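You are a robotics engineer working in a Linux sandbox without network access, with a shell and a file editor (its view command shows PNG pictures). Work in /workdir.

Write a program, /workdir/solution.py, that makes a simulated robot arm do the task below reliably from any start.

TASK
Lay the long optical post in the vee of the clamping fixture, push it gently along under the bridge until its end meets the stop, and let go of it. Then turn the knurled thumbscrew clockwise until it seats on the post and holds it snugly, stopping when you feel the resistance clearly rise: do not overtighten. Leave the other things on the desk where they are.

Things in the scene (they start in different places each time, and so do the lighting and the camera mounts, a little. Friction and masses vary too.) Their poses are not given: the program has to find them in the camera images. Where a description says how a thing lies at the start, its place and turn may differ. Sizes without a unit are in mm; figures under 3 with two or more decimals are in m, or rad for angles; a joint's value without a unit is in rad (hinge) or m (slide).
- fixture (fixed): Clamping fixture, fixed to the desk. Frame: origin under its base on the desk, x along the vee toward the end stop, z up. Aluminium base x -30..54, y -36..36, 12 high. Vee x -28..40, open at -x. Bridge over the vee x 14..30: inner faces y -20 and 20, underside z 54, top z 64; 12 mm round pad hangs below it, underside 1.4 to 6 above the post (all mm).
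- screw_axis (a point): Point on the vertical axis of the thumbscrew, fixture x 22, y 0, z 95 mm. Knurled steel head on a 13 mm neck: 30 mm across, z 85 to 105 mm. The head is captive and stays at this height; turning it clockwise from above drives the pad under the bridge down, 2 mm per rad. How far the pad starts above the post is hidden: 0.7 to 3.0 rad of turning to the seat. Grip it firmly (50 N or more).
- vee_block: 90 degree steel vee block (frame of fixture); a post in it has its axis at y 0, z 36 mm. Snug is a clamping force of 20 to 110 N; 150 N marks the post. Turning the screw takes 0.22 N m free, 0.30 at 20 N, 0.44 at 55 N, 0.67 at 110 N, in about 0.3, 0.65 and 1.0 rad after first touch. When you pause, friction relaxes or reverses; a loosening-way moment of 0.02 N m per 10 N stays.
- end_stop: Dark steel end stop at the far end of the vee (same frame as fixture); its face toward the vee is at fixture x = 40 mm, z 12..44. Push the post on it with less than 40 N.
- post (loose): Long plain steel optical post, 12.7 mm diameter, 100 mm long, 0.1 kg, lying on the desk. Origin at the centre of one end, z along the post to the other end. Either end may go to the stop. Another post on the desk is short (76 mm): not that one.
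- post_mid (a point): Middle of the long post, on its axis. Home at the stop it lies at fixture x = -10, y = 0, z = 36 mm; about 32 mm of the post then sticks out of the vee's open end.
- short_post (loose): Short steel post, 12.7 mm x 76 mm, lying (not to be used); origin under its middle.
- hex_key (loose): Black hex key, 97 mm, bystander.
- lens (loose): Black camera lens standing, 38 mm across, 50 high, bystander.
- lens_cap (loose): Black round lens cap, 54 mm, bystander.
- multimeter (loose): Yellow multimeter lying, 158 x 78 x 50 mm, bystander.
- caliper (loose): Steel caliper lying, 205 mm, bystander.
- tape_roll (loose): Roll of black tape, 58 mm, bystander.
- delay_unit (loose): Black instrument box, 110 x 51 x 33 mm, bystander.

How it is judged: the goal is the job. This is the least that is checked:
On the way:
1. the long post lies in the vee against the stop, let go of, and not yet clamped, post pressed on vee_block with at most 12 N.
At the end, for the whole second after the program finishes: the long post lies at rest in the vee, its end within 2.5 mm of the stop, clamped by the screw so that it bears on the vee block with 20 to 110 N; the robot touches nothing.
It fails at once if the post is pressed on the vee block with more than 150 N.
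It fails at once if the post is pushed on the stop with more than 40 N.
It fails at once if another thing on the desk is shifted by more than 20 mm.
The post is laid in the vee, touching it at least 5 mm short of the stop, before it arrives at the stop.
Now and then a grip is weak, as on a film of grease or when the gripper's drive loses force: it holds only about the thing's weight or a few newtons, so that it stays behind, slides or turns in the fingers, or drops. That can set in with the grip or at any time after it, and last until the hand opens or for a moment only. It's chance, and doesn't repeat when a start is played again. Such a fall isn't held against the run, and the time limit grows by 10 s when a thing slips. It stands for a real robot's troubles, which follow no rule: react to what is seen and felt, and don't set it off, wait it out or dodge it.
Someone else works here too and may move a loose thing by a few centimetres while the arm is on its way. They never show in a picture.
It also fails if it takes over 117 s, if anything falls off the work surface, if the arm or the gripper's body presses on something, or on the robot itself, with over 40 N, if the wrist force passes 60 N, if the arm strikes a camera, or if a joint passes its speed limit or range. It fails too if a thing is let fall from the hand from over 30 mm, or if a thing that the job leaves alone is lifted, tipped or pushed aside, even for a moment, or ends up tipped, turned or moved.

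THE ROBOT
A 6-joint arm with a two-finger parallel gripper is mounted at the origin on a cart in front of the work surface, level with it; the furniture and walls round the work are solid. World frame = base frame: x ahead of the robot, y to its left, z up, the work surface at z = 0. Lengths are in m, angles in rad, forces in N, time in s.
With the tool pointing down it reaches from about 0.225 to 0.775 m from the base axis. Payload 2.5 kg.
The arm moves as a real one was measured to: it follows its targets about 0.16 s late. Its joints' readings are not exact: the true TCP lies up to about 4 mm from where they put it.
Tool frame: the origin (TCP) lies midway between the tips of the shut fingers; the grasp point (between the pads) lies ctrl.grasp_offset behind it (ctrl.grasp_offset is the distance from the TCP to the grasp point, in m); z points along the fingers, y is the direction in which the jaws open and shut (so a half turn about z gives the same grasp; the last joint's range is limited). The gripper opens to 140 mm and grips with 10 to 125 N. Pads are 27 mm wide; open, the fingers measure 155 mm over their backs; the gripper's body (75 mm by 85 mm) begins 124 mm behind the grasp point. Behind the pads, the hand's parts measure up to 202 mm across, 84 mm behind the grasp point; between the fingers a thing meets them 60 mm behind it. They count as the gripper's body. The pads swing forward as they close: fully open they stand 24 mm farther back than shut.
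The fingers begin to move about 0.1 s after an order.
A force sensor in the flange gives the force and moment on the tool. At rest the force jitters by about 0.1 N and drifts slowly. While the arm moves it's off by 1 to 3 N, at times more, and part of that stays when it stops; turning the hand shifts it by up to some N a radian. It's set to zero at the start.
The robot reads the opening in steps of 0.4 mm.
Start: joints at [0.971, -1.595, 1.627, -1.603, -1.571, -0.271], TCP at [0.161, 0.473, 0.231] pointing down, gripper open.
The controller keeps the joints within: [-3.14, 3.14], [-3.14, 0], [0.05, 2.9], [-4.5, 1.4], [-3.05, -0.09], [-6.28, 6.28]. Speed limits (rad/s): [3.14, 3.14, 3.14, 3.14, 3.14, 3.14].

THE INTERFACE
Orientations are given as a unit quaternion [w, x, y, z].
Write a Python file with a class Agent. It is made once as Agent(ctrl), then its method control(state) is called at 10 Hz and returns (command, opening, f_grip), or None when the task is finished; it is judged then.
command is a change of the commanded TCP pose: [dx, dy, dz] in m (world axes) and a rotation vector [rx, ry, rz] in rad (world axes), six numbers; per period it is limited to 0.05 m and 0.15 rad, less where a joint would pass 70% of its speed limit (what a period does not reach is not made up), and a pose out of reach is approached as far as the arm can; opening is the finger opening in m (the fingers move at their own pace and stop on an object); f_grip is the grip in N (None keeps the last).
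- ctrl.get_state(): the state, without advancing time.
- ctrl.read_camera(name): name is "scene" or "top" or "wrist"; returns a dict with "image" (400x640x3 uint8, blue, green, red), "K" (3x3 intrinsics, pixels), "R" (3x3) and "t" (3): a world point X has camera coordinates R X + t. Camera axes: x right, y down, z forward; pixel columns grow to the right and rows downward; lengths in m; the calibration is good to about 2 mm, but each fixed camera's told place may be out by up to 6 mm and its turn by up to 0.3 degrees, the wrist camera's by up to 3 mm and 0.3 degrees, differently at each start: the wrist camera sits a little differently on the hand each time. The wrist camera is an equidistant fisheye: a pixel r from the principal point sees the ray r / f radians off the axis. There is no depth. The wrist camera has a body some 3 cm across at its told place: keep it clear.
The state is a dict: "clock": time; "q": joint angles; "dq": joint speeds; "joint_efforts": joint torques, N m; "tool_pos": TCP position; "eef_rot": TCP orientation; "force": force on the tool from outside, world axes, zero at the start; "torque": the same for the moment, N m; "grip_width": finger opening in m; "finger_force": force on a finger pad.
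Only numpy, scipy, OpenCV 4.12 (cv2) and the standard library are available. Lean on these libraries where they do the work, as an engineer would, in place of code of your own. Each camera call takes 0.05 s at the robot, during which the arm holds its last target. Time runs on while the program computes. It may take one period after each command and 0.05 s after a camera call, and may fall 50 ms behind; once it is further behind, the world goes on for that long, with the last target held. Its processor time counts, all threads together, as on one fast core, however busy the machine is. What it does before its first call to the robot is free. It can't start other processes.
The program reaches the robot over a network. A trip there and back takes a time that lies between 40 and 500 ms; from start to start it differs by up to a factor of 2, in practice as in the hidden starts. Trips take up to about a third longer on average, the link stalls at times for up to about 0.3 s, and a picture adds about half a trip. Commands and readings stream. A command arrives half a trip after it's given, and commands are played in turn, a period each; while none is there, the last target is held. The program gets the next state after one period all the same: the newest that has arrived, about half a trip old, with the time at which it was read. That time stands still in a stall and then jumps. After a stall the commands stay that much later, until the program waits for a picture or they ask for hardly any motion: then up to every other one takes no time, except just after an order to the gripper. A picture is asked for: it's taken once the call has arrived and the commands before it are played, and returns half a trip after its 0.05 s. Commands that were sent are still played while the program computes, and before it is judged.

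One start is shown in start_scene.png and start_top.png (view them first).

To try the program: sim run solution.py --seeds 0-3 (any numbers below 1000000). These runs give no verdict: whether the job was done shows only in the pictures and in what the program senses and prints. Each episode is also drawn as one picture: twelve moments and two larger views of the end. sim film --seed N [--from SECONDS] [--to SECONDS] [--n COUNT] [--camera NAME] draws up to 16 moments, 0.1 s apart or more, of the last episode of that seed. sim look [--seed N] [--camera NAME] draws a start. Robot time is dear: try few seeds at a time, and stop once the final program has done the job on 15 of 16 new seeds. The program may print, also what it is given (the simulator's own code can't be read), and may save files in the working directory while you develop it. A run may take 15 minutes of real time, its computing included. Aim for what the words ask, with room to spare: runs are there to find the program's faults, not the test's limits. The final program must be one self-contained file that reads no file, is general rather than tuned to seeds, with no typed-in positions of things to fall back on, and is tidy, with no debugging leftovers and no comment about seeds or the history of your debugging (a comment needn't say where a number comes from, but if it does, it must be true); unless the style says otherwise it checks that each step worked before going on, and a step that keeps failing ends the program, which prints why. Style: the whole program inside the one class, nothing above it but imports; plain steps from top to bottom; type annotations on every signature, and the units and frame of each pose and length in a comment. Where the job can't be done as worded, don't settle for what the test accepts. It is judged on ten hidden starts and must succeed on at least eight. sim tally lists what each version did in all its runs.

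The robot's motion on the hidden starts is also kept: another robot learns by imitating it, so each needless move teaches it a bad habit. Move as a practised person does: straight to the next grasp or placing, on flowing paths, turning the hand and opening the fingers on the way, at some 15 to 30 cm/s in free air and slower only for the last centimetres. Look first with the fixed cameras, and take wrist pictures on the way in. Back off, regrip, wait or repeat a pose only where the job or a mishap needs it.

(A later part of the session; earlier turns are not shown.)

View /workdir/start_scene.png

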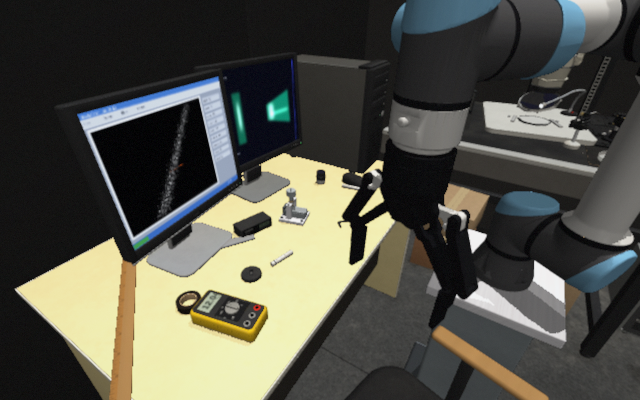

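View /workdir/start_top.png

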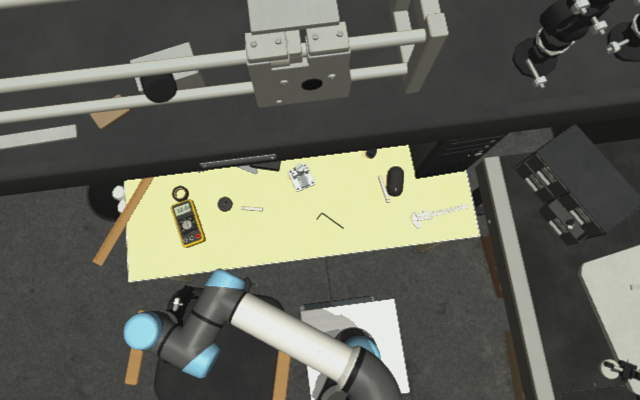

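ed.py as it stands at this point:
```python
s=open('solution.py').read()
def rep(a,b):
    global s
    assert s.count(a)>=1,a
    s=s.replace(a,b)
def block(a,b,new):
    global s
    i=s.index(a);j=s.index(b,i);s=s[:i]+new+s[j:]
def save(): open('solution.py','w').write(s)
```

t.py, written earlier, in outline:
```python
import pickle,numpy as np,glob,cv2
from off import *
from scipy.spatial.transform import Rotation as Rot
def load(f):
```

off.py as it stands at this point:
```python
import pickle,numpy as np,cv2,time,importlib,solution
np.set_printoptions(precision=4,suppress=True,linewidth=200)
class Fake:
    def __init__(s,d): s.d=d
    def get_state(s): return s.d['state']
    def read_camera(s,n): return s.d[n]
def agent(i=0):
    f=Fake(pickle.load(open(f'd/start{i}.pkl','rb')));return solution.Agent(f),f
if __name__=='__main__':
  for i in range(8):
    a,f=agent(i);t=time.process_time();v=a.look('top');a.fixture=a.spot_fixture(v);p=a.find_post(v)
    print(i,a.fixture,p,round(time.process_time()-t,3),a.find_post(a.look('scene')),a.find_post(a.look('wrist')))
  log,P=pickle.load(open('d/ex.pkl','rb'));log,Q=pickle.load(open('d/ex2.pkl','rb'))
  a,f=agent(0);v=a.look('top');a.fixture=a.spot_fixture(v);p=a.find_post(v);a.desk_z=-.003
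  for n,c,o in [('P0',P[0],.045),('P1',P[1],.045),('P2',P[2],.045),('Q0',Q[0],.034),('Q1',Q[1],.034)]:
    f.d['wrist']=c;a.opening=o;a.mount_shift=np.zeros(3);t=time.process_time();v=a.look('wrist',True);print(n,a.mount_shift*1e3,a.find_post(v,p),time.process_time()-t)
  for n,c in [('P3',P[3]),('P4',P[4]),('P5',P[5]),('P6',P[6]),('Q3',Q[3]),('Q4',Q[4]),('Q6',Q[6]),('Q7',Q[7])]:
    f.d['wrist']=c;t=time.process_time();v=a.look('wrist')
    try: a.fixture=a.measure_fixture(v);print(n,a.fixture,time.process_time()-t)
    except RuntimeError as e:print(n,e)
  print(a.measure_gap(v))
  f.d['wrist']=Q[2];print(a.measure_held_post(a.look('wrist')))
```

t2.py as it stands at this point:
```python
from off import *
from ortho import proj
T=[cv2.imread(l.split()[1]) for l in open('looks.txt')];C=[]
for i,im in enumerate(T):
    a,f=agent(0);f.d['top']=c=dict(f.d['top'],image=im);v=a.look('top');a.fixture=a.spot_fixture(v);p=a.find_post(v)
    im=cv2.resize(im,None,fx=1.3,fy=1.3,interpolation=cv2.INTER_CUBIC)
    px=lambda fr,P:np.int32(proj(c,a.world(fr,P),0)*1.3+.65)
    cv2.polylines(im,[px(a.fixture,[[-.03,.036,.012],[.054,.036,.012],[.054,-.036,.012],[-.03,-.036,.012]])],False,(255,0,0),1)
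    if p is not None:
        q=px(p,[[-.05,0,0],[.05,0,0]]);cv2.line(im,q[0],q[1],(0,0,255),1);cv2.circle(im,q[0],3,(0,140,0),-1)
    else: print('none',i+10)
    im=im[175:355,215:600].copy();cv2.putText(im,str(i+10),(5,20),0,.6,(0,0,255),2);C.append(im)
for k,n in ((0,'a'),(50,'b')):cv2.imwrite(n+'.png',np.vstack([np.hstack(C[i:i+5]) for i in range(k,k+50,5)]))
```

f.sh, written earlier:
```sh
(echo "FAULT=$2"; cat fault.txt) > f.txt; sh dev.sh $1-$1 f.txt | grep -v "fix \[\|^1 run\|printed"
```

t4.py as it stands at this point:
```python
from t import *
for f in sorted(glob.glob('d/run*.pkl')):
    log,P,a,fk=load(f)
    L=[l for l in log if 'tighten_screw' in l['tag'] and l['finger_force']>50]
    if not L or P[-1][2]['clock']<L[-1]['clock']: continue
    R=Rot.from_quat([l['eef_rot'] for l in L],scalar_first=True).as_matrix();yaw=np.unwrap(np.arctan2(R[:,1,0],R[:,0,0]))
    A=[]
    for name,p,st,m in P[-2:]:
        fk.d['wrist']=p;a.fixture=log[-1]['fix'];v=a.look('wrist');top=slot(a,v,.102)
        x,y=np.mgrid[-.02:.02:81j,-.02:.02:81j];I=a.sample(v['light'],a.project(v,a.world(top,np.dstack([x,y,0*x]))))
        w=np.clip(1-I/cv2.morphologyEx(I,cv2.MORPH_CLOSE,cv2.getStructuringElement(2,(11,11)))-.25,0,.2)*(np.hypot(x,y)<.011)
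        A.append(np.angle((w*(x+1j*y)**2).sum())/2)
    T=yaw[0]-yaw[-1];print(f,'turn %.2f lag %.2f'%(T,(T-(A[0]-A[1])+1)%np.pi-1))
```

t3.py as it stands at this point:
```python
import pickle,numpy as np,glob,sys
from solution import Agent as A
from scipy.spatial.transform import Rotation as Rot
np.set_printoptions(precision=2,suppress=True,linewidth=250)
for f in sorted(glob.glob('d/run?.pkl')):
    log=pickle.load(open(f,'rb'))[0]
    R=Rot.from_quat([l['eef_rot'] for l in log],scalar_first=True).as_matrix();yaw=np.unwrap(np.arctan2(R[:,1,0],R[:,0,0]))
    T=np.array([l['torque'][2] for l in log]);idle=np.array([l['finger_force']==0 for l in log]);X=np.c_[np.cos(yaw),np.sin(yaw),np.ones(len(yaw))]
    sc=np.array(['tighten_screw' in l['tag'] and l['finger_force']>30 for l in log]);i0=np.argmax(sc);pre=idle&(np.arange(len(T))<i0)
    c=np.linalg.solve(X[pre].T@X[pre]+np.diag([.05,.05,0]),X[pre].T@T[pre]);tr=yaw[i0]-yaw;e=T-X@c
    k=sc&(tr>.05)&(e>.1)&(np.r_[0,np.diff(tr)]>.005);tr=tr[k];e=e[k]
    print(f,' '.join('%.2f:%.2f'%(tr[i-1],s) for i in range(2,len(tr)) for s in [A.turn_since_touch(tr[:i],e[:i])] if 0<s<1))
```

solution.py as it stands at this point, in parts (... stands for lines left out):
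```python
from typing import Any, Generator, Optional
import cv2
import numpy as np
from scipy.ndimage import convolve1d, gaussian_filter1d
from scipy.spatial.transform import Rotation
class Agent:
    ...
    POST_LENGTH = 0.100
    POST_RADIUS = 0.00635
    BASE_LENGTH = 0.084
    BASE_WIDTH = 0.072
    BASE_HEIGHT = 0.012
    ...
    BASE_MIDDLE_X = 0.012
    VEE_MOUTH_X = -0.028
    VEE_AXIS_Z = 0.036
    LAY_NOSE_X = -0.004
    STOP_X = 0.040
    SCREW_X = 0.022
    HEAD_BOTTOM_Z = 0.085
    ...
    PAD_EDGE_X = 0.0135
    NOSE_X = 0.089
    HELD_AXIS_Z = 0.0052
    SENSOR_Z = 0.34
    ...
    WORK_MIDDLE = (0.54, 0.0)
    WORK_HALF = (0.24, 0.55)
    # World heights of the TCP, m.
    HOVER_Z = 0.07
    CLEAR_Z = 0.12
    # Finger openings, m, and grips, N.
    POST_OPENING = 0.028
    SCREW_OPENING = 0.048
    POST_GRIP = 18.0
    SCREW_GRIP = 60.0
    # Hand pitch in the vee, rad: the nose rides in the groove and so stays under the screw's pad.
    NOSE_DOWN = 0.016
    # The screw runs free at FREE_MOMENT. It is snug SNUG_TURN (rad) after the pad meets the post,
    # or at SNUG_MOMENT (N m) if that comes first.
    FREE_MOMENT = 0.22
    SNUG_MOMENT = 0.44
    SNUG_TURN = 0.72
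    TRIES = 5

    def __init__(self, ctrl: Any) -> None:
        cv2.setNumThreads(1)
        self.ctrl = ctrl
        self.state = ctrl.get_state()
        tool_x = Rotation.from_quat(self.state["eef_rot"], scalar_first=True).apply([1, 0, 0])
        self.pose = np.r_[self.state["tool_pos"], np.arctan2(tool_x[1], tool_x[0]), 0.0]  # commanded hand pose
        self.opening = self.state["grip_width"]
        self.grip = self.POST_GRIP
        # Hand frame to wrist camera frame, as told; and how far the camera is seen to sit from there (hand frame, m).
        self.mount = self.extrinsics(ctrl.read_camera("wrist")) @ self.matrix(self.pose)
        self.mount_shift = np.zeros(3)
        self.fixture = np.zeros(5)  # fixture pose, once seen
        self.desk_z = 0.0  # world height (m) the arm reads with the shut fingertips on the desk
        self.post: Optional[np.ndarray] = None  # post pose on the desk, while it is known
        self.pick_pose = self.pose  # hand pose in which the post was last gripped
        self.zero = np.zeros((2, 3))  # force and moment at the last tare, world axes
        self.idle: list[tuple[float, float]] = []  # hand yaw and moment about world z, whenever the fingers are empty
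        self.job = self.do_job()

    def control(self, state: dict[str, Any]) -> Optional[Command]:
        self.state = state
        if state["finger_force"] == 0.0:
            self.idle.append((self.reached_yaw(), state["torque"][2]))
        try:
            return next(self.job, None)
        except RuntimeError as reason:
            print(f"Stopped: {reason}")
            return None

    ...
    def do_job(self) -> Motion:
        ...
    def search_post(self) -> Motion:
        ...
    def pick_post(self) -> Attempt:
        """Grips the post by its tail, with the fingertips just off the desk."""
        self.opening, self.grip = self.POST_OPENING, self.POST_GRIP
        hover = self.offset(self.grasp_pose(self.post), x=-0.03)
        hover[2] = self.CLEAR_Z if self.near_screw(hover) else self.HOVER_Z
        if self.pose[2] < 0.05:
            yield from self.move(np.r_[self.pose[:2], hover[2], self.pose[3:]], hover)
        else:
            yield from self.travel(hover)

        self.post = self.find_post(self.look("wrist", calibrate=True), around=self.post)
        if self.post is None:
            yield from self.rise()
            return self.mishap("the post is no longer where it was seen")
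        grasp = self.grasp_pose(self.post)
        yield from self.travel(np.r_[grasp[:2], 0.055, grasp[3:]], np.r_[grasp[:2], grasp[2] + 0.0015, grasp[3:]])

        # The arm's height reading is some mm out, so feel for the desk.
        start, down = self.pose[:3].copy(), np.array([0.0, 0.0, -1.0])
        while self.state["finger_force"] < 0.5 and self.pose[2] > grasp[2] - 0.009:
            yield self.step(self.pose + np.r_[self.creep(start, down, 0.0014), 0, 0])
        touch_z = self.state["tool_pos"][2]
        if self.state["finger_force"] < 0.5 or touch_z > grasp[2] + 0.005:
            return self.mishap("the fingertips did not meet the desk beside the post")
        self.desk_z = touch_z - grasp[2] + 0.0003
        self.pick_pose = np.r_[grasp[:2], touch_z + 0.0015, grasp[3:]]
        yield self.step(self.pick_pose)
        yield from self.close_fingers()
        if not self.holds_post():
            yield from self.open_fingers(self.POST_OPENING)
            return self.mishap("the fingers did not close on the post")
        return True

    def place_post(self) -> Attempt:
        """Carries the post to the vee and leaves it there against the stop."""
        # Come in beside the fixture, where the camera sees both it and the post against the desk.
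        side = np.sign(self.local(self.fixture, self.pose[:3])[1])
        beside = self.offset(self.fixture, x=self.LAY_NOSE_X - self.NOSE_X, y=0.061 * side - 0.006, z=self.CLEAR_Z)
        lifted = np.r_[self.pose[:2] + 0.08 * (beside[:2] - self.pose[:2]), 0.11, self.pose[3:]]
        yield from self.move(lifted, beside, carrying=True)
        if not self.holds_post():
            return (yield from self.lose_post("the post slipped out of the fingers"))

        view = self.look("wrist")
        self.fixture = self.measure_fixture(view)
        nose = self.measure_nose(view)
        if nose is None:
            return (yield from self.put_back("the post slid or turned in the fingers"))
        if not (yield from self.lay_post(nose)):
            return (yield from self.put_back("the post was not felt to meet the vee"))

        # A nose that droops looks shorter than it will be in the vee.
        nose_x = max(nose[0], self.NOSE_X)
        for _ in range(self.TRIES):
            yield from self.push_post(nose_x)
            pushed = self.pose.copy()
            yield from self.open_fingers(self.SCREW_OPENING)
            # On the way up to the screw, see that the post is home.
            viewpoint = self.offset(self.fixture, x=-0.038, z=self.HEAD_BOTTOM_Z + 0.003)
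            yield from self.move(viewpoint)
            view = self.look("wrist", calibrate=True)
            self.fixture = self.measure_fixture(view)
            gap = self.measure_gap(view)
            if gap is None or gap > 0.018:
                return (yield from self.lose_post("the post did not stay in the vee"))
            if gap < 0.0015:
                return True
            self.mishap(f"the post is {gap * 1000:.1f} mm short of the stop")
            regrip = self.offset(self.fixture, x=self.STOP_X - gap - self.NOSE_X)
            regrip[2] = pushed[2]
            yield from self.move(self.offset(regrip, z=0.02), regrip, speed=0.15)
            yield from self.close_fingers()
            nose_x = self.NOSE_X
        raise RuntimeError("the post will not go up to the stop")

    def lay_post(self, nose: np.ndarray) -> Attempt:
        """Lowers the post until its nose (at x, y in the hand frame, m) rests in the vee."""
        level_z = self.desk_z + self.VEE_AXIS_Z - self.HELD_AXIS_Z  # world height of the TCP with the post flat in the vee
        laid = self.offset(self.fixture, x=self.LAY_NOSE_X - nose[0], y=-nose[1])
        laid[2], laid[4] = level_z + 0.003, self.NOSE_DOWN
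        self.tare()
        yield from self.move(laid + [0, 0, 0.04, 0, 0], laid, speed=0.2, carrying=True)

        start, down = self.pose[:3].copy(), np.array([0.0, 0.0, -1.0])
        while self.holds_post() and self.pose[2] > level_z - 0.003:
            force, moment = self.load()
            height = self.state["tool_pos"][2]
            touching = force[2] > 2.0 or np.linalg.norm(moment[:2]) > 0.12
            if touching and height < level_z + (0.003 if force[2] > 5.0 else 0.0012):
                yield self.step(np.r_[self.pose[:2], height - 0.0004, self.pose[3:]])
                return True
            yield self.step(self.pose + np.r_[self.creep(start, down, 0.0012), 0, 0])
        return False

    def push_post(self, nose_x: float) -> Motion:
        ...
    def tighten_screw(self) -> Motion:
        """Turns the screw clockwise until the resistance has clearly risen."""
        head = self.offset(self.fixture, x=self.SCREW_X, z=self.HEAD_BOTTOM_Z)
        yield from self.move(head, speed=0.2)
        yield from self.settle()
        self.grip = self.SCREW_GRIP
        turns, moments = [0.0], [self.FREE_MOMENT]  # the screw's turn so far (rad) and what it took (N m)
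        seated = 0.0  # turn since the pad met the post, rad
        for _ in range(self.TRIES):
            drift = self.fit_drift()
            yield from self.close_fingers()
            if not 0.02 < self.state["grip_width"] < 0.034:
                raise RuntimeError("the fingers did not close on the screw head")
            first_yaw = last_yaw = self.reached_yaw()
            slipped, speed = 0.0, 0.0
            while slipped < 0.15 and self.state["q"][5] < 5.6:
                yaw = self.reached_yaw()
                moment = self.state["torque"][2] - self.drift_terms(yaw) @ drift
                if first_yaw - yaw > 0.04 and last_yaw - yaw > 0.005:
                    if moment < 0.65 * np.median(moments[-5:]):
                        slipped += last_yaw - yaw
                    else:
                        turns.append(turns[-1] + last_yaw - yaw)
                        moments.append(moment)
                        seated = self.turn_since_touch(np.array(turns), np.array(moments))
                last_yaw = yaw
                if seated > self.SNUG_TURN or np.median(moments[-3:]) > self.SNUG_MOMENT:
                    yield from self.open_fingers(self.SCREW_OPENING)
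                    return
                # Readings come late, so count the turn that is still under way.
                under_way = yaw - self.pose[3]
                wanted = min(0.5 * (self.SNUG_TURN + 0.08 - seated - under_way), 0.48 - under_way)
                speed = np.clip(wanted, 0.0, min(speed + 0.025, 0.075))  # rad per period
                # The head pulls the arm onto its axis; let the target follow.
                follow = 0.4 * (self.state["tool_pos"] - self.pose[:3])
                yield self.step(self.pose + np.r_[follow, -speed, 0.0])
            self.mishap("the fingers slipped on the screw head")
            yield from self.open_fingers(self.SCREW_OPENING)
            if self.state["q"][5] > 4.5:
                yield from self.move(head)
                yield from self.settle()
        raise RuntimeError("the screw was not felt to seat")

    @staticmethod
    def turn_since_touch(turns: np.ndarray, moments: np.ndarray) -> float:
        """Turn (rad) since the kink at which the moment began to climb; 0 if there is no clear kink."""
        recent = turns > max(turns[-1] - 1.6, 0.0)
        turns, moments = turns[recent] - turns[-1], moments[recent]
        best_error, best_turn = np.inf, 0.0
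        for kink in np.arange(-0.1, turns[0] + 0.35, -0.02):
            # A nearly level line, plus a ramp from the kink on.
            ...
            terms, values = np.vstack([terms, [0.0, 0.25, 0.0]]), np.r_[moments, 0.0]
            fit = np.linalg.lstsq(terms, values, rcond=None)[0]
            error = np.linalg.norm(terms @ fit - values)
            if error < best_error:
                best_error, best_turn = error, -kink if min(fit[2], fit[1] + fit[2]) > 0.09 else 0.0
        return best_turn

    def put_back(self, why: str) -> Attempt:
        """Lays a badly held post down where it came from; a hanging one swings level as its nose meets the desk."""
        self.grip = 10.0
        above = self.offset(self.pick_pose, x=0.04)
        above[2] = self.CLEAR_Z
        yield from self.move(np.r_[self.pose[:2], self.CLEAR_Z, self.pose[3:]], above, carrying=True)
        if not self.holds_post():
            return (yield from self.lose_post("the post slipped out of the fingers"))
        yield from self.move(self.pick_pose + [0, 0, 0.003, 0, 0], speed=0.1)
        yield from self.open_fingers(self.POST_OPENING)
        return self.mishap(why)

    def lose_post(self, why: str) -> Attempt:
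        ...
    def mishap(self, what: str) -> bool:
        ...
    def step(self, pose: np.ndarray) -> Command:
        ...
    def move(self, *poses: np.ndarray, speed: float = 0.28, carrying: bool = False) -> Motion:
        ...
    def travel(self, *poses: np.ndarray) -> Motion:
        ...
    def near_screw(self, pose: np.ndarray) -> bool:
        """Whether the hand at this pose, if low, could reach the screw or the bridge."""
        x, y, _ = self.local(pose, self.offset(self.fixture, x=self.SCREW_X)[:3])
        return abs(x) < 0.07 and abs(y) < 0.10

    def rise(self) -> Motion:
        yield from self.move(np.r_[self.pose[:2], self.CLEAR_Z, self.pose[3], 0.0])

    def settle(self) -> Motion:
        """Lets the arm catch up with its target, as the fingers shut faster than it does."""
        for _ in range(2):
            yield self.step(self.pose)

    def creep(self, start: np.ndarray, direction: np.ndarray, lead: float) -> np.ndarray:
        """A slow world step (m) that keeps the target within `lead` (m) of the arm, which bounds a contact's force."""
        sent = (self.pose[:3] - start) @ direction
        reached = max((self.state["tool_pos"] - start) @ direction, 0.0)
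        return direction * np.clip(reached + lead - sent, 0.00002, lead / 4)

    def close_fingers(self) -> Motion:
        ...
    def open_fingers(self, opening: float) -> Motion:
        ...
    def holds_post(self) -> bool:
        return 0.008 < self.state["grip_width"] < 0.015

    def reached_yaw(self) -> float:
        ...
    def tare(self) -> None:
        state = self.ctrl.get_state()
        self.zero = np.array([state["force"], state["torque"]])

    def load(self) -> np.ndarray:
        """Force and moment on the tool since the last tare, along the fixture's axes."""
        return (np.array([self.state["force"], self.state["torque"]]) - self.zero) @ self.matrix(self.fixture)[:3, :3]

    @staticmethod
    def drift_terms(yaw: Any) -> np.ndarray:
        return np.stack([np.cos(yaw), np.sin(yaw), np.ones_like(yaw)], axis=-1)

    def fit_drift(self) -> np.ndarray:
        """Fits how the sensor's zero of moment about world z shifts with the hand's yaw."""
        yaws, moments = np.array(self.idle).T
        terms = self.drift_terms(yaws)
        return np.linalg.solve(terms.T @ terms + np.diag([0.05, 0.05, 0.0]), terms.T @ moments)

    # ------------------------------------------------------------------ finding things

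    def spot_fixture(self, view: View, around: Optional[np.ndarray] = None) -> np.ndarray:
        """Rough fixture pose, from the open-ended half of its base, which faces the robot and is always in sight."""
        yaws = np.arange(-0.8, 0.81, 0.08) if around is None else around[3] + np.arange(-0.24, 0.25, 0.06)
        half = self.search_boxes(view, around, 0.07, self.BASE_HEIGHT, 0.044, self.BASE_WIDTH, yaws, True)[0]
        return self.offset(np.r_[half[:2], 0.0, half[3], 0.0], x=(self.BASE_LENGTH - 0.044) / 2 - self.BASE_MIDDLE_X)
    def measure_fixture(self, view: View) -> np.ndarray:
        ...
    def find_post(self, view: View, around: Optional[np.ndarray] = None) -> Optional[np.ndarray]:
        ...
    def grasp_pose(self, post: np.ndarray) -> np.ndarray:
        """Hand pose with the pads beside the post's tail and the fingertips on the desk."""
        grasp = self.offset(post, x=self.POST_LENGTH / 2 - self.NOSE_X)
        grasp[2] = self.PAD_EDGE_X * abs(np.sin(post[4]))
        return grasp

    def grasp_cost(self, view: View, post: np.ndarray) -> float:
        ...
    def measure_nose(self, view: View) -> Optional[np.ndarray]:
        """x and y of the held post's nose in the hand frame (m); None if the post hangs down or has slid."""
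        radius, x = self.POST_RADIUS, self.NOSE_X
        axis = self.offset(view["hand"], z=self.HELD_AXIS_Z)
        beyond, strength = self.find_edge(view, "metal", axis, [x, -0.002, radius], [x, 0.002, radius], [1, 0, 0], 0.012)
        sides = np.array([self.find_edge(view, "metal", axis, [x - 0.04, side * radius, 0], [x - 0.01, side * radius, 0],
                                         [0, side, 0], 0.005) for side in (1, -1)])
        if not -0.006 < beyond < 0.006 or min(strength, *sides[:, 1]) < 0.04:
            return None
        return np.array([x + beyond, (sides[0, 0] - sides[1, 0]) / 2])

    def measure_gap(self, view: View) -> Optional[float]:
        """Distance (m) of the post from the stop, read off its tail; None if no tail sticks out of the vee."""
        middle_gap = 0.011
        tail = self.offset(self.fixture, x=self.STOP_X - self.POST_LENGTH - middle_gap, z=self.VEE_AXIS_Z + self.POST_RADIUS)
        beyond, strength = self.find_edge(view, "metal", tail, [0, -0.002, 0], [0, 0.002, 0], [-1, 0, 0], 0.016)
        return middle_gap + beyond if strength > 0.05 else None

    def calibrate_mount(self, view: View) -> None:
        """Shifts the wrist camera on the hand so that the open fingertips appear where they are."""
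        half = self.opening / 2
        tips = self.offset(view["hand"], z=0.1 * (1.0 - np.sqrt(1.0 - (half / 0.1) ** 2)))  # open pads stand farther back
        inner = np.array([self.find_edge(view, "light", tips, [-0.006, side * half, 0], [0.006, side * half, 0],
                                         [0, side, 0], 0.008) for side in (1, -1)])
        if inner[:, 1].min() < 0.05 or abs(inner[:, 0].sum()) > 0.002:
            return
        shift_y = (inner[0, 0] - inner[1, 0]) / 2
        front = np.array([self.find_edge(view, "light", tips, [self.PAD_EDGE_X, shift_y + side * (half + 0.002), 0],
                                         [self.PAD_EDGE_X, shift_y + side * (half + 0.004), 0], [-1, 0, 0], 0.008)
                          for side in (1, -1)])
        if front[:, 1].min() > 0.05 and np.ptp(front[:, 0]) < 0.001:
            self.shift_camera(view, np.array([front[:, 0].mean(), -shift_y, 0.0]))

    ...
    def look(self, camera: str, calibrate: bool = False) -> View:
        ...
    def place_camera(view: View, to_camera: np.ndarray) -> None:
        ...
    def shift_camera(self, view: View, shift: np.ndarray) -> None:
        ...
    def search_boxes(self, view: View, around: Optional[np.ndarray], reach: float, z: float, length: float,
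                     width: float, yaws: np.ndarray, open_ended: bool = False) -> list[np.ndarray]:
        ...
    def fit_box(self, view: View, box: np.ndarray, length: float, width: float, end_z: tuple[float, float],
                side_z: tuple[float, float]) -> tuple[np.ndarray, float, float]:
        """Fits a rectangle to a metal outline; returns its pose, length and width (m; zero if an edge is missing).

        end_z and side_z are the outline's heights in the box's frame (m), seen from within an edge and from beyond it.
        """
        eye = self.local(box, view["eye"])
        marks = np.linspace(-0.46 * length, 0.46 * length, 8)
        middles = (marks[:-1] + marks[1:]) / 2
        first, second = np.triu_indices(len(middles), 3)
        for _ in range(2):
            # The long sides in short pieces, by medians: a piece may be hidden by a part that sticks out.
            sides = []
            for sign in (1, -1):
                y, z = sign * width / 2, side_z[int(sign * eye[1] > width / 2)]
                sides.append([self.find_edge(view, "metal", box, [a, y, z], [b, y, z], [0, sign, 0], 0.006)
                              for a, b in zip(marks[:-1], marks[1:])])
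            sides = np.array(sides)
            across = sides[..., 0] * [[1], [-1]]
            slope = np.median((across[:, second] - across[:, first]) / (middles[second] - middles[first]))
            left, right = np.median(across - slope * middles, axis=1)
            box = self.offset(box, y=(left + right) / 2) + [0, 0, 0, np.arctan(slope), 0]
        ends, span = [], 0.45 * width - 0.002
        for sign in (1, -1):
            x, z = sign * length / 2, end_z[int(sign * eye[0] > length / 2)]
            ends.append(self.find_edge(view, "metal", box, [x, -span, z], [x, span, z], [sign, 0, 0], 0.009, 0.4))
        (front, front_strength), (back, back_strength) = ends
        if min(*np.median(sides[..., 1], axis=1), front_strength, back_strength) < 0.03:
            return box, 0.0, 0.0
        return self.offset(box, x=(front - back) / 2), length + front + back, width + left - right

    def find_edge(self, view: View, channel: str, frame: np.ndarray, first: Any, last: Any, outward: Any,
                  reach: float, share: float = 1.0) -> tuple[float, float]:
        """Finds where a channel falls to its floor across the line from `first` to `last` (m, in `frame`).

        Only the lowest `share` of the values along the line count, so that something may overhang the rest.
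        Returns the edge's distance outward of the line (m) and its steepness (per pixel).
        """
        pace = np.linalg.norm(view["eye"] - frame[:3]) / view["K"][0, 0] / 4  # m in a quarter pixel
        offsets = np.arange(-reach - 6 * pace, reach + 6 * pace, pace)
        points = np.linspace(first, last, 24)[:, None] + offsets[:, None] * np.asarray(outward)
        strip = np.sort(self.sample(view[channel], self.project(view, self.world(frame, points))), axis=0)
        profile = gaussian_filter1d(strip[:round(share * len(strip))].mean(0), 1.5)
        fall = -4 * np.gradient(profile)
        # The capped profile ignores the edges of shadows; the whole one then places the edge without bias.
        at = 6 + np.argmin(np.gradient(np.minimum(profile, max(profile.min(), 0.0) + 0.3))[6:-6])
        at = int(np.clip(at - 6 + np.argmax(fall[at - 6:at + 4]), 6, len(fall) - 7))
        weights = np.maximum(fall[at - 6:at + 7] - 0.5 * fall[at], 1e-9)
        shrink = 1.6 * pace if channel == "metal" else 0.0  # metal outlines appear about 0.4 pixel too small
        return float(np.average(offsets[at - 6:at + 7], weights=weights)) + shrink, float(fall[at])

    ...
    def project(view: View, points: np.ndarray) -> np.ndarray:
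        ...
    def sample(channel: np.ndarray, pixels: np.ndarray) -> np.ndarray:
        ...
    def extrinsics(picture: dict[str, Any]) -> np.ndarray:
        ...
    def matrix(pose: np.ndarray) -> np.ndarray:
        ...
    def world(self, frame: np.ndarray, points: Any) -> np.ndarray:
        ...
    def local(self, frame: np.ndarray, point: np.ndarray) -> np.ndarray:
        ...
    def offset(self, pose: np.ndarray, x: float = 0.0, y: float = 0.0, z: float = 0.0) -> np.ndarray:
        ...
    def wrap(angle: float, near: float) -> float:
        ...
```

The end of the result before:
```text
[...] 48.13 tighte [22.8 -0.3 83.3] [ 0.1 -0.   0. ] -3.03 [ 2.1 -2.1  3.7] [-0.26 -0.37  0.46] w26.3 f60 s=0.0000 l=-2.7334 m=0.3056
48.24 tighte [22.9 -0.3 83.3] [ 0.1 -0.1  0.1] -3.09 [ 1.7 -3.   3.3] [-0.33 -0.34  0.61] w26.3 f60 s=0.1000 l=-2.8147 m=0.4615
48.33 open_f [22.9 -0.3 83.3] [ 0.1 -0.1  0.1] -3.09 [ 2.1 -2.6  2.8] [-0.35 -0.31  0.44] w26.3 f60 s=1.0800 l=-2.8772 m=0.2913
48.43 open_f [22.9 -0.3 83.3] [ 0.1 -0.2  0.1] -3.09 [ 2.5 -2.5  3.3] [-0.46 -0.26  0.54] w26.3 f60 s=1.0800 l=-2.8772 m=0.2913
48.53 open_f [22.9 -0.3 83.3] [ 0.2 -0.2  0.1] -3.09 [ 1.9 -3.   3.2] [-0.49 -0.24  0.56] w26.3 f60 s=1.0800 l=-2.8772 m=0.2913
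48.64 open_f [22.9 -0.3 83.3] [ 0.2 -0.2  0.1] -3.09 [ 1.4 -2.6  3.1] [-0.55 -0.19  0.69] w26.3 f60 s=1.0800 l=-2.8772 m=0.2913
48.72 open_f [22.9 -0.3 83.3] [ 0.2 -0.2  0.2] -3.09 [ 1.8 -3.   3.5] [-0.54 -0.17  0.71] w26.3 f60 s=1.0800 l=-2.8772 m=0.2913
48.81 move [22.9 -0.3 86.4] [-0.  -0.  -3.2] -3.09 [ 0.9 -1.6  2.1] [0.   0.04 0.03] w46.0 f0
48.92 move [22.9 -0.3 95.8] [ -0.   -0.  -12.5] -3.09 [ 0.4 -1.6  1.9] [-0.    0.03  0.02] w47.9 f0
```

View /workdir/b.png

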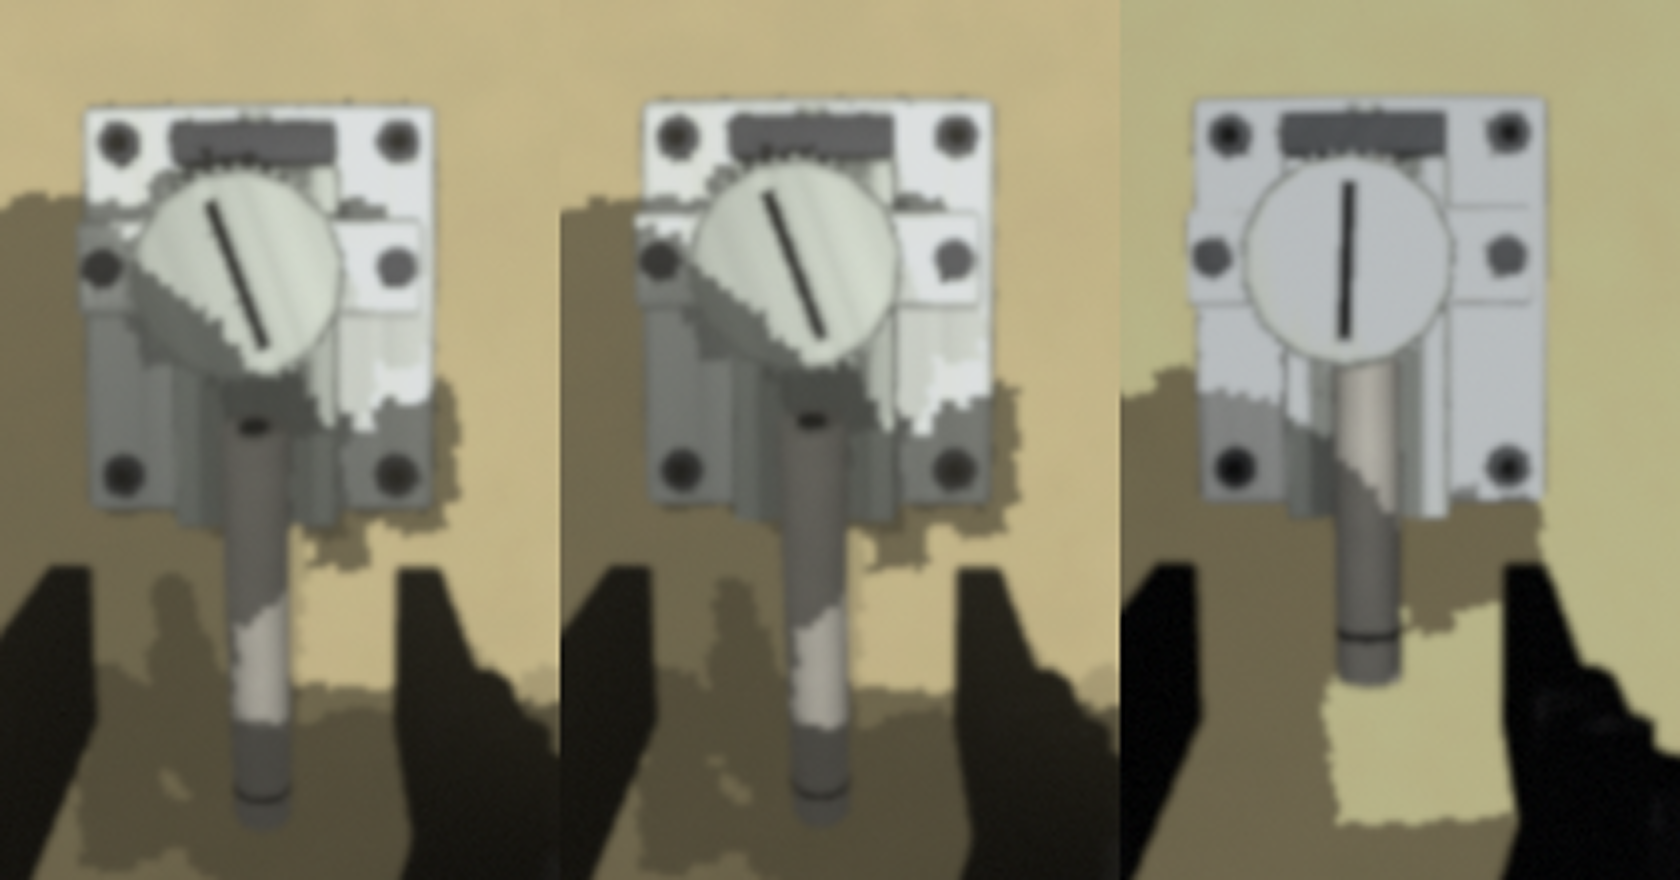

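```bash
cd /workdir; python3 - <<'E'
from ed import *
block("        turns, moments = [0.0], [self.FREE","                # Readings come late",'''        samples: list[tuple[float, float, float]] = []  # hand yaw, the screw's turn so far, moment about world z
        turned, seated = 0.0, 0.0  # rad: in all, and since the pad met the post
        for _ in range(self.TRIES):
            moments = [self.state["torque"][2] + self.FREE_MOMENT] * 3
            yield from self.close_fingers()
            if not 0.02 < self.state["grip_width"] < 0.034:
                raise RuntimeError("the fingers did not close on the screw head")
            first_yaw = last_yaw = self.reached_yaw()
            slipped, speed = 0.0, 0.0
            while slipped < 0.15 and self.state["q"][5] < 5.6:
                yaw, moment = self.reached_yaw(), self.state["torque"][2]
                if first_yaw - yaw > 0.04 and last_yaw - yaw > 0.005:
                    if moment < np.median(moments[-5:]) - 0.08:
                        slipped += last_yaw - yaw
                    else:
                        turned += last_yaw - yaw
                        moments.append(moment)
                        samples.append((yaw, turned, moment))
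                        seated = self.turn_since_touch(np.array(samples))
                last_yaw = yaw
                if seated > self.SNUG_TURN:
                    yield from self.open_fingers(self.SCREW_OPENING)
                    return
''')
block("    @staticmethod\n    def turn_since_touch","    def put_back",'''    def turn_since_touch(self, samples: np.ndarray) -> float:
        """How far (rad) the screw has turned since its moment began to climb.

        The sensor's zero swings with the hand's yaw by as much as the climb itself, so both are fitted together:
        moment = a cos(yaw) + b sin(yaw) + zero + free running moment + slope * turn past the kink.
        """
        yaws, turns, moments = samples.T
        idle_yaws, idle_moments = np.array(self.idle).T
        angles, turning = np.r_[idle_yaws, yaws], np.r_[0 * idle_yaws, np.ones_like(yaws)]
        terms = np.column_stack([np.cos(angles), np.sin(angles), np.ones_like(angles), turning, 0 * angles])
        # Three more rows hold the swing small and the slope near its usual value.
        pulls = np.diag([0.2, 0.2, 0.0, 0.0, 0.5])[[0, 1, 4]]
        terms, values = np.vstack([terms, pulls]), np.r_[idle_moments, moments, 0.0, 0.0, 0.5 * self.SEAT_SLOPE]
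        fits = []
        for past in np.arange(0.0, np.clip(turns[-1] - 0.5, 0.01, 1.5), 0.02):
            terms[len(idle_yaws):-3, 4] = np.maximum(turns - turns[-1] + past, 0.0)
            fit = np.linalg.lstsq(terms, values, rcond=None)[0]
            fits.append((np.linalg.norm(terms @ fit - values), past, fit[4] * past))
        _, past, rise = min(fits)
        return max(past, self.SNUG_TURN * rise / self.SNUG_RISE)

''')
block("    # The screw runs free","    TRIES",'''    # The screw runs free at FREE_MOMENT; once the pad is on the post the moment climbs by about SEAT_SLOPE
    # (N m per rad). It is snug SNUG_TURN (rad) later, or when the moment is up by SNUG_RISE if that comes first.
    FREE_MOMENT = 0.22
    SEAT_SLOPE = 0.145
    SNUG_TURN = 0.64
    SNUG_RISE = 0.20
''')
block("    @staticmethod\n    def drift_terms","    # ------------------------------------------------------------------ finding","")
rep('''        if state["finger_force"] == 0.0:
            self.idle.append((self.reached_yaw(), state["torque"][2]))''','''        if state["finger_force"] < 0.5 or self.holds_post():
            yaw = self.reached_yaw()
            if abs(yaw - self.idle[-1][0]) > 0.08:
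                self.idle.append((yaw, state["torque"][2]))''')
rep("self.idle: list[tuple[float, float]] = []  # hand yaw and moment about world z, whenever the fingers are empty","self.idle = [(self.pose[3], 0.0)]  # hand yaw and the moment read about world z, noted while turning in free air")
rep("POST_GRIP = 18.0","POST_GRIP = 24.0")
rep('return 0.008 < self.state["grip_width"] < 0.015','return 0.008 < self.state["grip_width"] < 0.015 and self.state["finger_force"] > 0.2')
rep("        self.grip = 10.0\n","")
save()
E
cat > t3.py <<'E'
import pickle,numpy as np,glob,sys,time
from solution import Agent as A
from scipy.spatial.transform import Rotation as Rot
rng=np.random.default_rng(0);E=[]
for f in sorted(glob.glob('d/run*.pkl')):
    log=pickle.load(open(f,'rb'))[0]
    R=Rot.from_quat([l['eef_rot'] for l in log],scalar_first=True).as_matrix();yaw=np.unwrap(np.arctan2(R[:,1,0],R[:,0,0]))
    T=np.array([l['torque'][2] for l in log]);ff=np.array([l['finger_force'] for l in log]);w=np.array([l['grip_width'] for l in log])
    sc=np.array(['tighten_screw' in l['tag'] and l['finger_force']>30 for l in log]);i0=np.argmax(sc)
    if not sc.any():continue
    a=A.__new__(A);a.idle=[(yaw[0],0.)]
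    for i in range(i0):
        if (ff[i]<.5 or w[i]<.015) and abs(yaw[i]-a.idle[-1][0])>.08:a.idle.append((yaw[i],T[i]))
    tr=yaw[i0]-yaw;k=sc&(tr>.04)&(np.r_[0,np.diff(tr)]>.005);S=np.c_[yaw,tr,T][k]
    o=[]
    for i in range(1,len(S)+1):
        t=time.process_time();s=a.turn_since_touch(S[:i]);t=time.process_time()-t
        if s>.1:o.append('%.2f:%.2f'%(S[i-1,1],s))
        if s>.9:break
    print(f[2:-4],len(a.idle),'%.3f'%t,' '.join(o))
E
python3 t3.py
cat > t5.py <<'E'
from t import *
rows=[]
for f in sorted(glob.glob('d/run*.pkl')):
    log,P,a,fk=load(f)
    for name,p,st,m in P[2:-1]:
        if m['opening']>.04 and name=='wrist':
            fk.d['wrist']=p;a.fixture=m['fixture'];a.desk_z=float(m['desk_z']);a.opening=.048;a.mount_shift=np.zeros(3);v=a.look('wrist',True)
            try:a.fixture=a.measure_fixture(v)
            except Exception as e: print(e);continue
            x,y=np.meshgrid(np.arange(-.04,-.11,-.004),[0,-.011,.011]);M=a.sample(v['metal'],a.project(v,a.world(a.fixture,np.dstack([x,y,0*x+.042]))))
            print(f[5:-4].ljust(7),(100*M[0]).astype(int),(100*(M[0]-M[1:].mean(0))).astype(int)[:8])
E
python3 t5.py
```

```text
run0 16 0.002 0.86:0.12 2.86:0.12 2.97:0.22 3.03:0.28 3.16:0.42 3.22:0.48 3.26:0.52 3.41:0.68 3.43:0.70 3.45:0.72 3.51:0.76 3.54:0.82 3.57:0.84 3.63:0.92
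run1 9 0.002 2.66:0.12 2.74:0.20 2.83:0.28 2.90:0.36 2.97:0.44 3.07:0.54 3.18:0.64 3.25:0.70 3.33:0.78 3.38:0.82 3.46:0.94
run2 11 0.002 0.63:0.12 1.45:0.22 1.52:0.28 1.58:0.34 1.67:0.44 1.71:0.50 1.79:0.58 1.84:0.62 1.87:0.66 1.90:0.68 1.94:0.72 1.97:0.76 2.01:0.86 2.04:0.88 2.06:0.92
run233856 24 0.002 0.72:0.20 0.81:0.16 0.85:0.20 0.93:0.28 1.06:0.40 1.15:0.50 1.23:0.58 1.30:0.64 1.34:0.68 1.45:0.78 1.51:0.84 1.57:0.90 1.61:0.94
run236300 14 0.002 2.80:0.14 2.89:0.22 2.96:0.30 3.03:0.36 3.11:0.44 3.19:0.52 3.25:0.58 3.31:0.64 3.34:0.68 3.36:0.70 3.38:0.72 3.39:0.72
run236320 9 0.002 1.04:0.12 1.32:0.16 1.42:0.24 1.49:0.32 1.57:0.40 1.64:0.46 1.72:0.52 1.72:0.54 1.82:0.62 1.85:0.66 1.87:0.66 1.89:0.68 1.91:0.70
run236351 15 0.001 0.94:0.18 1.02:0.22 1.09:0.30 1.15:0.36 1.22:0.42 1.29:0.50 1.39:0.58 1.45:0.66 1.50:0.70 1.53:0.78 1.55:0.80 1.55:0.80 1.56:0.80
run236591 19 0.001 0.69:0.18 0.74:0.22 0.86:0.34 0.94:0.40 0.99:0.46 1.05:0.52 1.15:0.62 1.20:0.66 1.29:0.76 1.34:0.80 1.36:0.82 1.37:0.82 1.37:0.80
run237718 37 0.002 0.65:0.14 0.71:0.18 0.79:0.24 1.21:0.16 1.31:0.28 1.40:0.36 1.46:0.42 1.54:0.50 1.61:0.58 1.69:0.66 1.75:0.72 1.81:0.76 1.84:0.82 1.85:0.84 1.86:0.84
run238170 28 0.002 2.77:0.16 2.82:0.22 2.92:0.32 2.97:0.36 3.07:0.46 3.15:0.54 3.21:0.60 3.28:0.68 3.32:0.72 3.34:0.74 3.36:0.74 3.37:0.76
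run238975 24 0.002 1.07:0.22 1.15:0.30 1.22:0.38 1.30:0.44 1.37:0.52 1.46:0.62 1.53:0.70 1.59:0.84 1.69:0.86 1.75:1.00
run3 11 0.002 1.11:0.16 1.17:0.22 1.28:0.32 1.36:0.40 1.41:0.46 1.52:0.60 1.58:0.66 1.63:0.72 1.69:0.80 1.74:0.84 1.78:0.86 1.82:0.90 1.89:1.00
run4 24 0.001 0.85:0.14 0.97:0.28 1.07:0.36 1.15:0.46 1.21:0.52 1.26:0.56 1.38:0.68 1.46:0.76 1.52:0.82 1.56:0.86 1.61:0.92
run5 15 0.002 0.74:0.12 2.06:0.16 2.15:0.26 2.21:0.32 2.31:0.42 2.36:0.46 2.46:0.56 2.51:0.62 2.58:0.70 2.62:0.74 2.68:0.80 2.72:0.86 2.77:0.92
2       [ 52  54  53  45  49  35 -22 -22 -21 -21 -23 -24 -24 -23 -24 -23 -22 -22] [69 71 72 65 72 58  0  0]
233856  [26 25 25 26 26 13  0  0  0  0 -1  0  0  0  0  0  7 20] [26 24 26 26 26 12  0  1]
236300  [25 27 25 24 25  4 -8 -7 -9 -5 -4 -5 -7 -5 -5 -7 -6 -6] [32 34 31 31 33 12 -1  0]
236320  [56 55 54 53 53 34  0 -7 -6 -7 -7 -7 -7 -7 -7 -7 -8 -7] [64 61 62 60 57 37  3 -2]
236351  [ 21  26  26  25  26   2 -18 -18 -19 -18 -19 -19 -14 -14 -14 -13 -15 -14] [ 33  36  35  34  34  10 -11  -9]
236591  [ 65  66  55  40  44  13 -19 -19 -18 -16 -17 -20 -17 -19 -18 -21 -20 -20] [82 81 74 60 63 31 -1 -2]
237718  [33 52 55 57 59 23  0  0 -1 -1  0  0  0  0  0  0  0  0] [33 52 55 57 60 23 -1  0]
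238170  [62 61 61 60 59 27  1 -2 -1  0 -1  0  0  0  0 -1  0  0] [61 61 61 60 58 27  1 -2]
238975  [-5 -3 -2  1  1  3  1  0  0  0  3  2  0 -4 -4 -3  8 12] [0 1 0 2 3 4 4 1]
238975  [41 40 35 37 38  8  1  1  0  1  3  1  1 -3 -4 -4 -3 -4] [45 45 38 38 39  9  3  1]
239479  [36 46 64 62 63 63 58 28 27 27 24 26 17 -1 -1  0  0  1] [35 44 61 61 62 62 58 27]
239479  [35 34 60 62 63 63 62 32 26 26 26 26 18 -1 -1 -1  0  0] [34 32 58 62 63 62 61 32]
239479  [37 36 60 65 64 65 63 32 27 27 26 16 26  0 -1  0  0  0] [35 34 58 63 63 65 63 32]
239479  [36 37 60 63 62 63 61 32 27 27 25 25 16 -1  0 -1  0  0] [35 35 59 61 63 63 60 31]
239479  [35 36 58 64 64 63 62 33 26 27 26 22 23  0  0  0  0  0] [34 34 58 62 64 63 62 33]
3       [ 30  28  28  25  28   3 -21 -22 -22 -22 -23 -23 -24  -2   0   0   3   3] [51 50 48 47 50 27  2  1]
4       [26 26 25 26 25 12  0  0  0  0  0  0  0  0  0  0  7 20] [26 26 25 26 26 13  0  1]
5       [31 30 58 62 61 24  0  0  1  0  0  0  0  0  0  0  0  0] [31 29 57 61 60 23  0  0]
```

```bash
cd /workdir; python3 - <<'E'
from ed import *
block("        if not (yield from self.lay_post(nose)):","    def lay_post",'''        if (yield from self.lay_post(nose)):
            # A nose that droops looks shorter than it will be in the vee.
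            yield from self.push_post(max(nose[0], self.NOSE_X))
        elif self.holds_post():
            return (yield from self.put_back("the post was not felt to meet the vee"))

        for _ in range(self.TRIES):
            # Let go, and on the way up to the screw see that the post is home.
            yield from self.open_fingers(self.SCREW_OPENING)
            yield from self.move(self.offset(self.fixture, x=-0.038, z=self.HEAD_BOTTOM_Z + 0.003))
            view = self.look("wrist", calibrate=True)
            self.fixture = self.measure_fixture(view)
            tail = self.measure_tail(view)
            if tail is not None and abs(tail[0] + self.POST_LENGTH - self.STOP_X) < 0.0018:
                return True
            if tail is None or not (yield from self.regrip_post(view, tail)):
                return (yield from self.lose_post("the post did not stay in the vee"))
            yield from self.push_post(self.NOSE_X)
        raise RuntimeError("the post will not go up to the stop")

    def regrip_post(self, view: View, tail: np.ndarray) -> Attempt:
        """Grips a post that lies short in the vee, or leans out of it, and holds it level for another push."""
        self.mishap("the post is short of the stop")
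        # A second sight line to the top of the tail (fixture frame, m) shows how low it lies.
        yield from self.move(self.offset(self.fixture, x=-0.12, z=self.HEAD_BOTTOM_Z))
        other_view = self.look("wrist")
        other_tail = self.measure_tail(other_view)
        if other_tail is None:
            return False
        sight, other_sight = (self.local(self.fixture, v["eye"]) - t for v, t in ((view, tail), (other_view, other_tail)))
        tail = tail + sight * np.linalg.lstsq(np.column_stack([sight, -other_sight]), other_tail - tail, rcond=None)[0][0]
        back, drop = self.VEE_MOUTH_X - tail[0], self.VEE_AXIS_Z - tail[2]
        span = np.hypot(back, drop)
        lean = max(np.arctan2(drop, back) + np.arcsin(self.POST_RADIUS / span), 0.0)  # rad, nose up
        overhang = np.sqrt(span ** 2 - self.POST_RADIUS ** 2)  # length of post behind the vee's mouth
        if overhang > self.POST_LENGTH:
            return False

        # The post rests on the vee's mouth: grip it along its slope and raise its tail about that point.
        mouth = self.offset(self.fixture, x=self.VEE_MOUTH_X, z=self.VEE_AXIS_Z)
        arc = [self.offset(np.r_[mouth[:4], pitch], x=self.POST_LENGTH - self.NOSE_X - overhang, z=-self.HELD_AXIS_Z)
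               for pitch in np.linspace(-lean, self.NOSE_DOWN, 5)]
        for pose in arc:
            pose[2] = max(pose[2], self.desk_z + self.PAD_EDGE_X * abs(np.sin(pose[4])) + 0.0008)
        yield from self.move(self.offset(arc[0], z=0.03), arc[0], speed=0.12)
        yield from self.settle()
        yield from self.close_fingers()
        yield from self.move(*arc[1:], speed=0.06)
        yield from self.settle(6)
        self.tare()
        return True

''')
block("    def settle(","    def creep(",'''    def settle(self, periods: int = 2) -> Motion:
        """Lets the arm catch up with its target."""
        for _ in range(periods):
            yield self.step(self.pose)

''')
block("    def measure_gap","    def calibrate_mount",'''    def measure_tail(self, view: View) -> Optional[np.ndarray]:
        """Where the top of the post's tail appears, taken at its height in the vee (fixture frame, m).

        None if no post sticks out of the vee.
        """
        top = self.VEE_AXIS_Z + self.POST_RADIUS
        x, y = np.meshgrid(np.arange(-0.042, -0.14, -0.001), [0.0, -0.011, 0.011])
        metal = self.sample(view["metal"], self.project(view, self.world(self.fixture, np.dstack([x, y, 0 * x + top]))))
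        ridge = gaussian_filter1d(metal[0] - metal[1:].min(axis=0), 1.5) > 0.12
        if not ridge[:10].all():
            return None
        rough = x[0, np.argmin(np.r_[ridge[:-1], False])]
        beyond, _ = self.find_edge(view, "metal", self.fixture, [rough, -0.002, top], [rough, 0.002, top], [-1, 0, 0], 0.004)
        return np.array([rough - beyond, 0.0, top])

''')
block("        # The capped profile","        weights = np.maximum",'''        # The clipped profile ignores the edges of shadows; the whole one then places the edge without bias.
        clipped = np.clip(profile, 0.0, 0.3)
        at = 6 + np.argmin(np.gradient(clipped)[6:-6])
        at = int(np.clip(at - 6 + np.argmax(fall[at - 6:at + 4]), 6, len(fall) - 7))
''')
rep("fall = -4 * np.gradient(profile)","fall = -np.gradient(profile)")
rep("+ shrink, float(fall[at])","+ shrink, float(clipped[at - 6] - clipped[at + 6])")
rep("Finds where a channel falls to its floor","Finds where a channel falls to about zero")
rep("and its steepness (per pixel).","and its strength, up to 0.3.")
rep("back_strength) < 0.03","back_strength) < 0.06");rep("*sides[:, 1]) < 0.04","*sides[:, 1]) < 0.08")
rep("grasp[2] = self.PAD_EDGE_X * abs(np.sin(post[4]))","grasp[2] = 0.0")
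rep("np.r_[grasp[:2], grasp[2] + 0.0015, grasp[3:]]","self.offset(grasp, z=0.0015)")
rep("np.r_[grasp[:2], 0.055, grasp[3:]]","self.offset(grasp, z=0.055)")
rep("self.pose[2] > grasp[2] - 0.009","self.pose[2] > -0.009");rep("touch_z > grasp[2] + 0.005","touch_z > 0.005");rep("touch_z - grasp[2] + 0.0003","touch_z + 0.0003")
rep("np.r_[grasp[:2], touch_z + 0.0015, grasp[3:]]","self.offset(grasp, z=touch_z + 0.0015)")
save()
w=open('wrap.txt').read()
i=w.index("    def measure_gap");j=w.index("    def control")
w=w[:i]+'''    def measure_tail(s,v):
        r=super().measure_tail(v); s.P('gap',None if r is None else round(-60-r[0]*1e3,2)); return r
    def turn_since_touch(s,S):
        s.S=S; s.seat=super().turn_since_touch(S); return s.seat
'''+w[j:]
i=w.index("                D=[l");j=w.index("        return r",i)
w=w[:i]+'''                i=max(k for k,l in enumerate(s.log) if 'push_post' in l['tag'])
                F=np.array([ld(l)[0] for l in U+s.log[i:i+6]]); end=np.mean([l['torque'][2] for l in s.log[-3:]])
                s.P('run',n,'push Fx %.1f Fz %.1f'%(F[:,0].min(),F[:,2].max()),'Tz end %.2f'%(np.median(s.S[-3:,2])-end),'side %.1f'%max(np.linalg.norm(ld(l)[1,:2])/.34 for l in T),'turn %.2f past touch %.2f'%(s.S[-1,1],s.seat+s.S[-1,0]-s.pose[3]))
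'''+w[j:]
w=w.replace("    def measure_fixture(s,v):","    def measure_fixture_(s,v):")
open('wrap.txt','w').write(w)
E
python3 off.py 2>&1 | head -21; python3 t2.py; sh f.sh 13 "('push_post',1,99,.0130)"; sh f.sh 14 "('push_post',11,99,.0130)"; sh f.sh 15 "('tighten_screw',8,99,.0300)"
```

```text
0 [ 0.5676 -0.0755  0.     -0.32    0.    ] [0.5709 0.3424 0.0063 1.4185 0.    ] 0.189 [0.561  0.3409 0.0063 1.4202 0.    ] [0.5592 0.3488 0.0063 1.4429 0.    ]
1 [0.4862 0.1307 0.     0.32   0.    ] [0.4373 0.3578 0.0063 0.2534 0.    ] 0.203 None [0.4355 0.3541 0.0063 0.2656 0.    ]
2 [ 0.6588  0.0605  0.     -0.24    0.    ] [0.4133 0.1653 0.0063 0.7348 0.    ] 0.22 None None
3 [0.4484 0.0408 0.     0.08   0.    ] [0.4182 0.2746 0.0063 2.1931 0.    ] 0.192 [0.4203 0.2811 0.0063 2.1969 0.    ] [0.4153 0.2848 0.0063 2.2006 0.    ]
4 [ 0.649   0.0366  0.     -0.32    0.    ] [ 0.4971  0.1913  0.0063 -0.2734  0.    ] 0.185 [ 0.505   0.1878  0.0063 -0.2691  0.    ] [ 0.5002  0.2001  0.0063 -0.2581  0.    ]
5 [0.5298 0.142  0.     0.32   0.    ] [0.4895 0.346  0.0063 0.024  0.    ] 0.185 [0.496  0.3462 0.0063 0.0306 0.    ] [0.4868 0.3538 0.0063 0.0376 0.    ]
6 [ 0.4546  0.1241  0.     -0.4     0.    ] [0.5215 0.2272 0.0063 1.3384 0.    ] 0.18 [0.5269 0.2262 0.0063 1.3343 0.    ] [0.5185 0.2333 0.0063 1.3499 0.    ]
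7 [ 0.5319 -0.0289  0.     -0.24    0.    ] [0.5699 0.2891 0.0063 0.2878 0.    ] 0.167 None [0.5628 0.2935 0.0063 0.2958 0.    ]
P0 [1.1042 0.5041 0.    ] [0.5638 0.3441 0.0063 1.4355 0.    ] 0.04187740999999967
P1 [1.1155 0.5083 0.    ] [0.5639 0.344  0.0063 1.4363 0.    ] 0.038329250000000314
P2 [1.1394 0.5024 0.    ] [0.5639 0.344  0.0063 1.4372 0.    ] 0.03728609000000027
Q0 [0. 0. 0.] [0.5639 0.3438 0.0063 1.4355 0.    ] 0.03939830999999927
Q1 [1.1834 0.733  0.    ] [0.5638 0.3449 0.0063 1.4364 0.    ] 0.03775492000000025
P3 [ 0.5642 -0.0717 -0.003  -0.3279  0.    ] 0.0164954900000005
P4 [ 0.5639 -0.0724 -0.003  -0.3274  0.    ] 0.01720000000000077
P5 [ 0.5637 -0.0725 -0.003  -0.3277  0.    ] 0.020466640000000424
P6 [ 0.5638 -0.0725 -0.003  -0.3277  0.    ] 0.016729138999999726
Q3 [ 0.5638 -0.0725 -0.003  -0.3294  0.    ] 0.01684765999999982
Q4 [ 0.5636 -0.0726 -0.003  -0.3285  0.    ] 0.01693549000000072
Q6 [ 0.5635 -0.073  -0.003  -0.3249  0.    ] 0.019038310000000003
Q7 [ 0.5634 -0.0724 -0.003  -0.3265  0.    ] 0.015657210000000532
seed 13: ran (33.98 s, 0.12 s of it while the program computed)
  peaks (forces smoothed over 0.04 s; joint_speed as a share of its limit): {'wrist_N': 16.92, 'joint_speed': 0.29}; upsets: ['post was moved 32 mm at 2.1 s']
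      8.6 held [88.1 -0.1]
      12.1 FAULT ('push_post', 1, 99, 0.013)
      13.5 gap 31.72
    13.5 s: the post is short of the stop
      14.8 gap 39.04
      26.1 gap 0.54
    The post is at the stop and clamped snugly.
      32.2 run 243024 push Fx -3.3 Fz 4.0 Tz end 0.30 side 5.3 turn 1.80 past touch 0.75
seed 13 drawn, picture: /workdir/pics/film_26_13.png
seed 14: ran (35.53 s, 0.08 s of it while the program computed)
  peaks (forces smoothed over 0.04 s; joint_speed as a share of its limit): {'wrist_N': 21.46, 'joint_speed': 0.27}
      9.3 held [88.3 -0.5]
      13.4 FAULT ('push_post', 11, 99, 0.013)
      15.3 gap 19.26
    15.3 s: the post is short of the stop
      16.5 gap 20.28
      26.1 gap 0.21
    The post is at the stop and clamped snugly.
      33.5 run 243570 push Fx -2.5 Fz 2.7 Tz end 0.30 side 4.7 turn 2.13 past touch 0.73
seed 14 drawn, picture: /workdir/pics/film_27_14.png
seed 15: ran (26.77 s, 0.07 s of it while the program computed)
  peaks (forces smoothed over 0.04 s; joint_speed as a share of its limit): {'wrist_N': 23.65, 'joint_speed': 0.24}
      8.9 held [88.7  2.3]
      16.2 gap 0.24
      18.9 FAULT ('tighten_screw', 8, 99, 0.03)
    19.6 s: the fingers slipped on the screw head
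    The post is at the stop and clamped snugly.
      24.9 run 243979 push Fx -11.8 Fz 6.0 Tz end 0.33 side 19.2 turn 2.18 past touch 0.70
seed 15 drawn, picture: /workdir/pics/film_28_15.png
```

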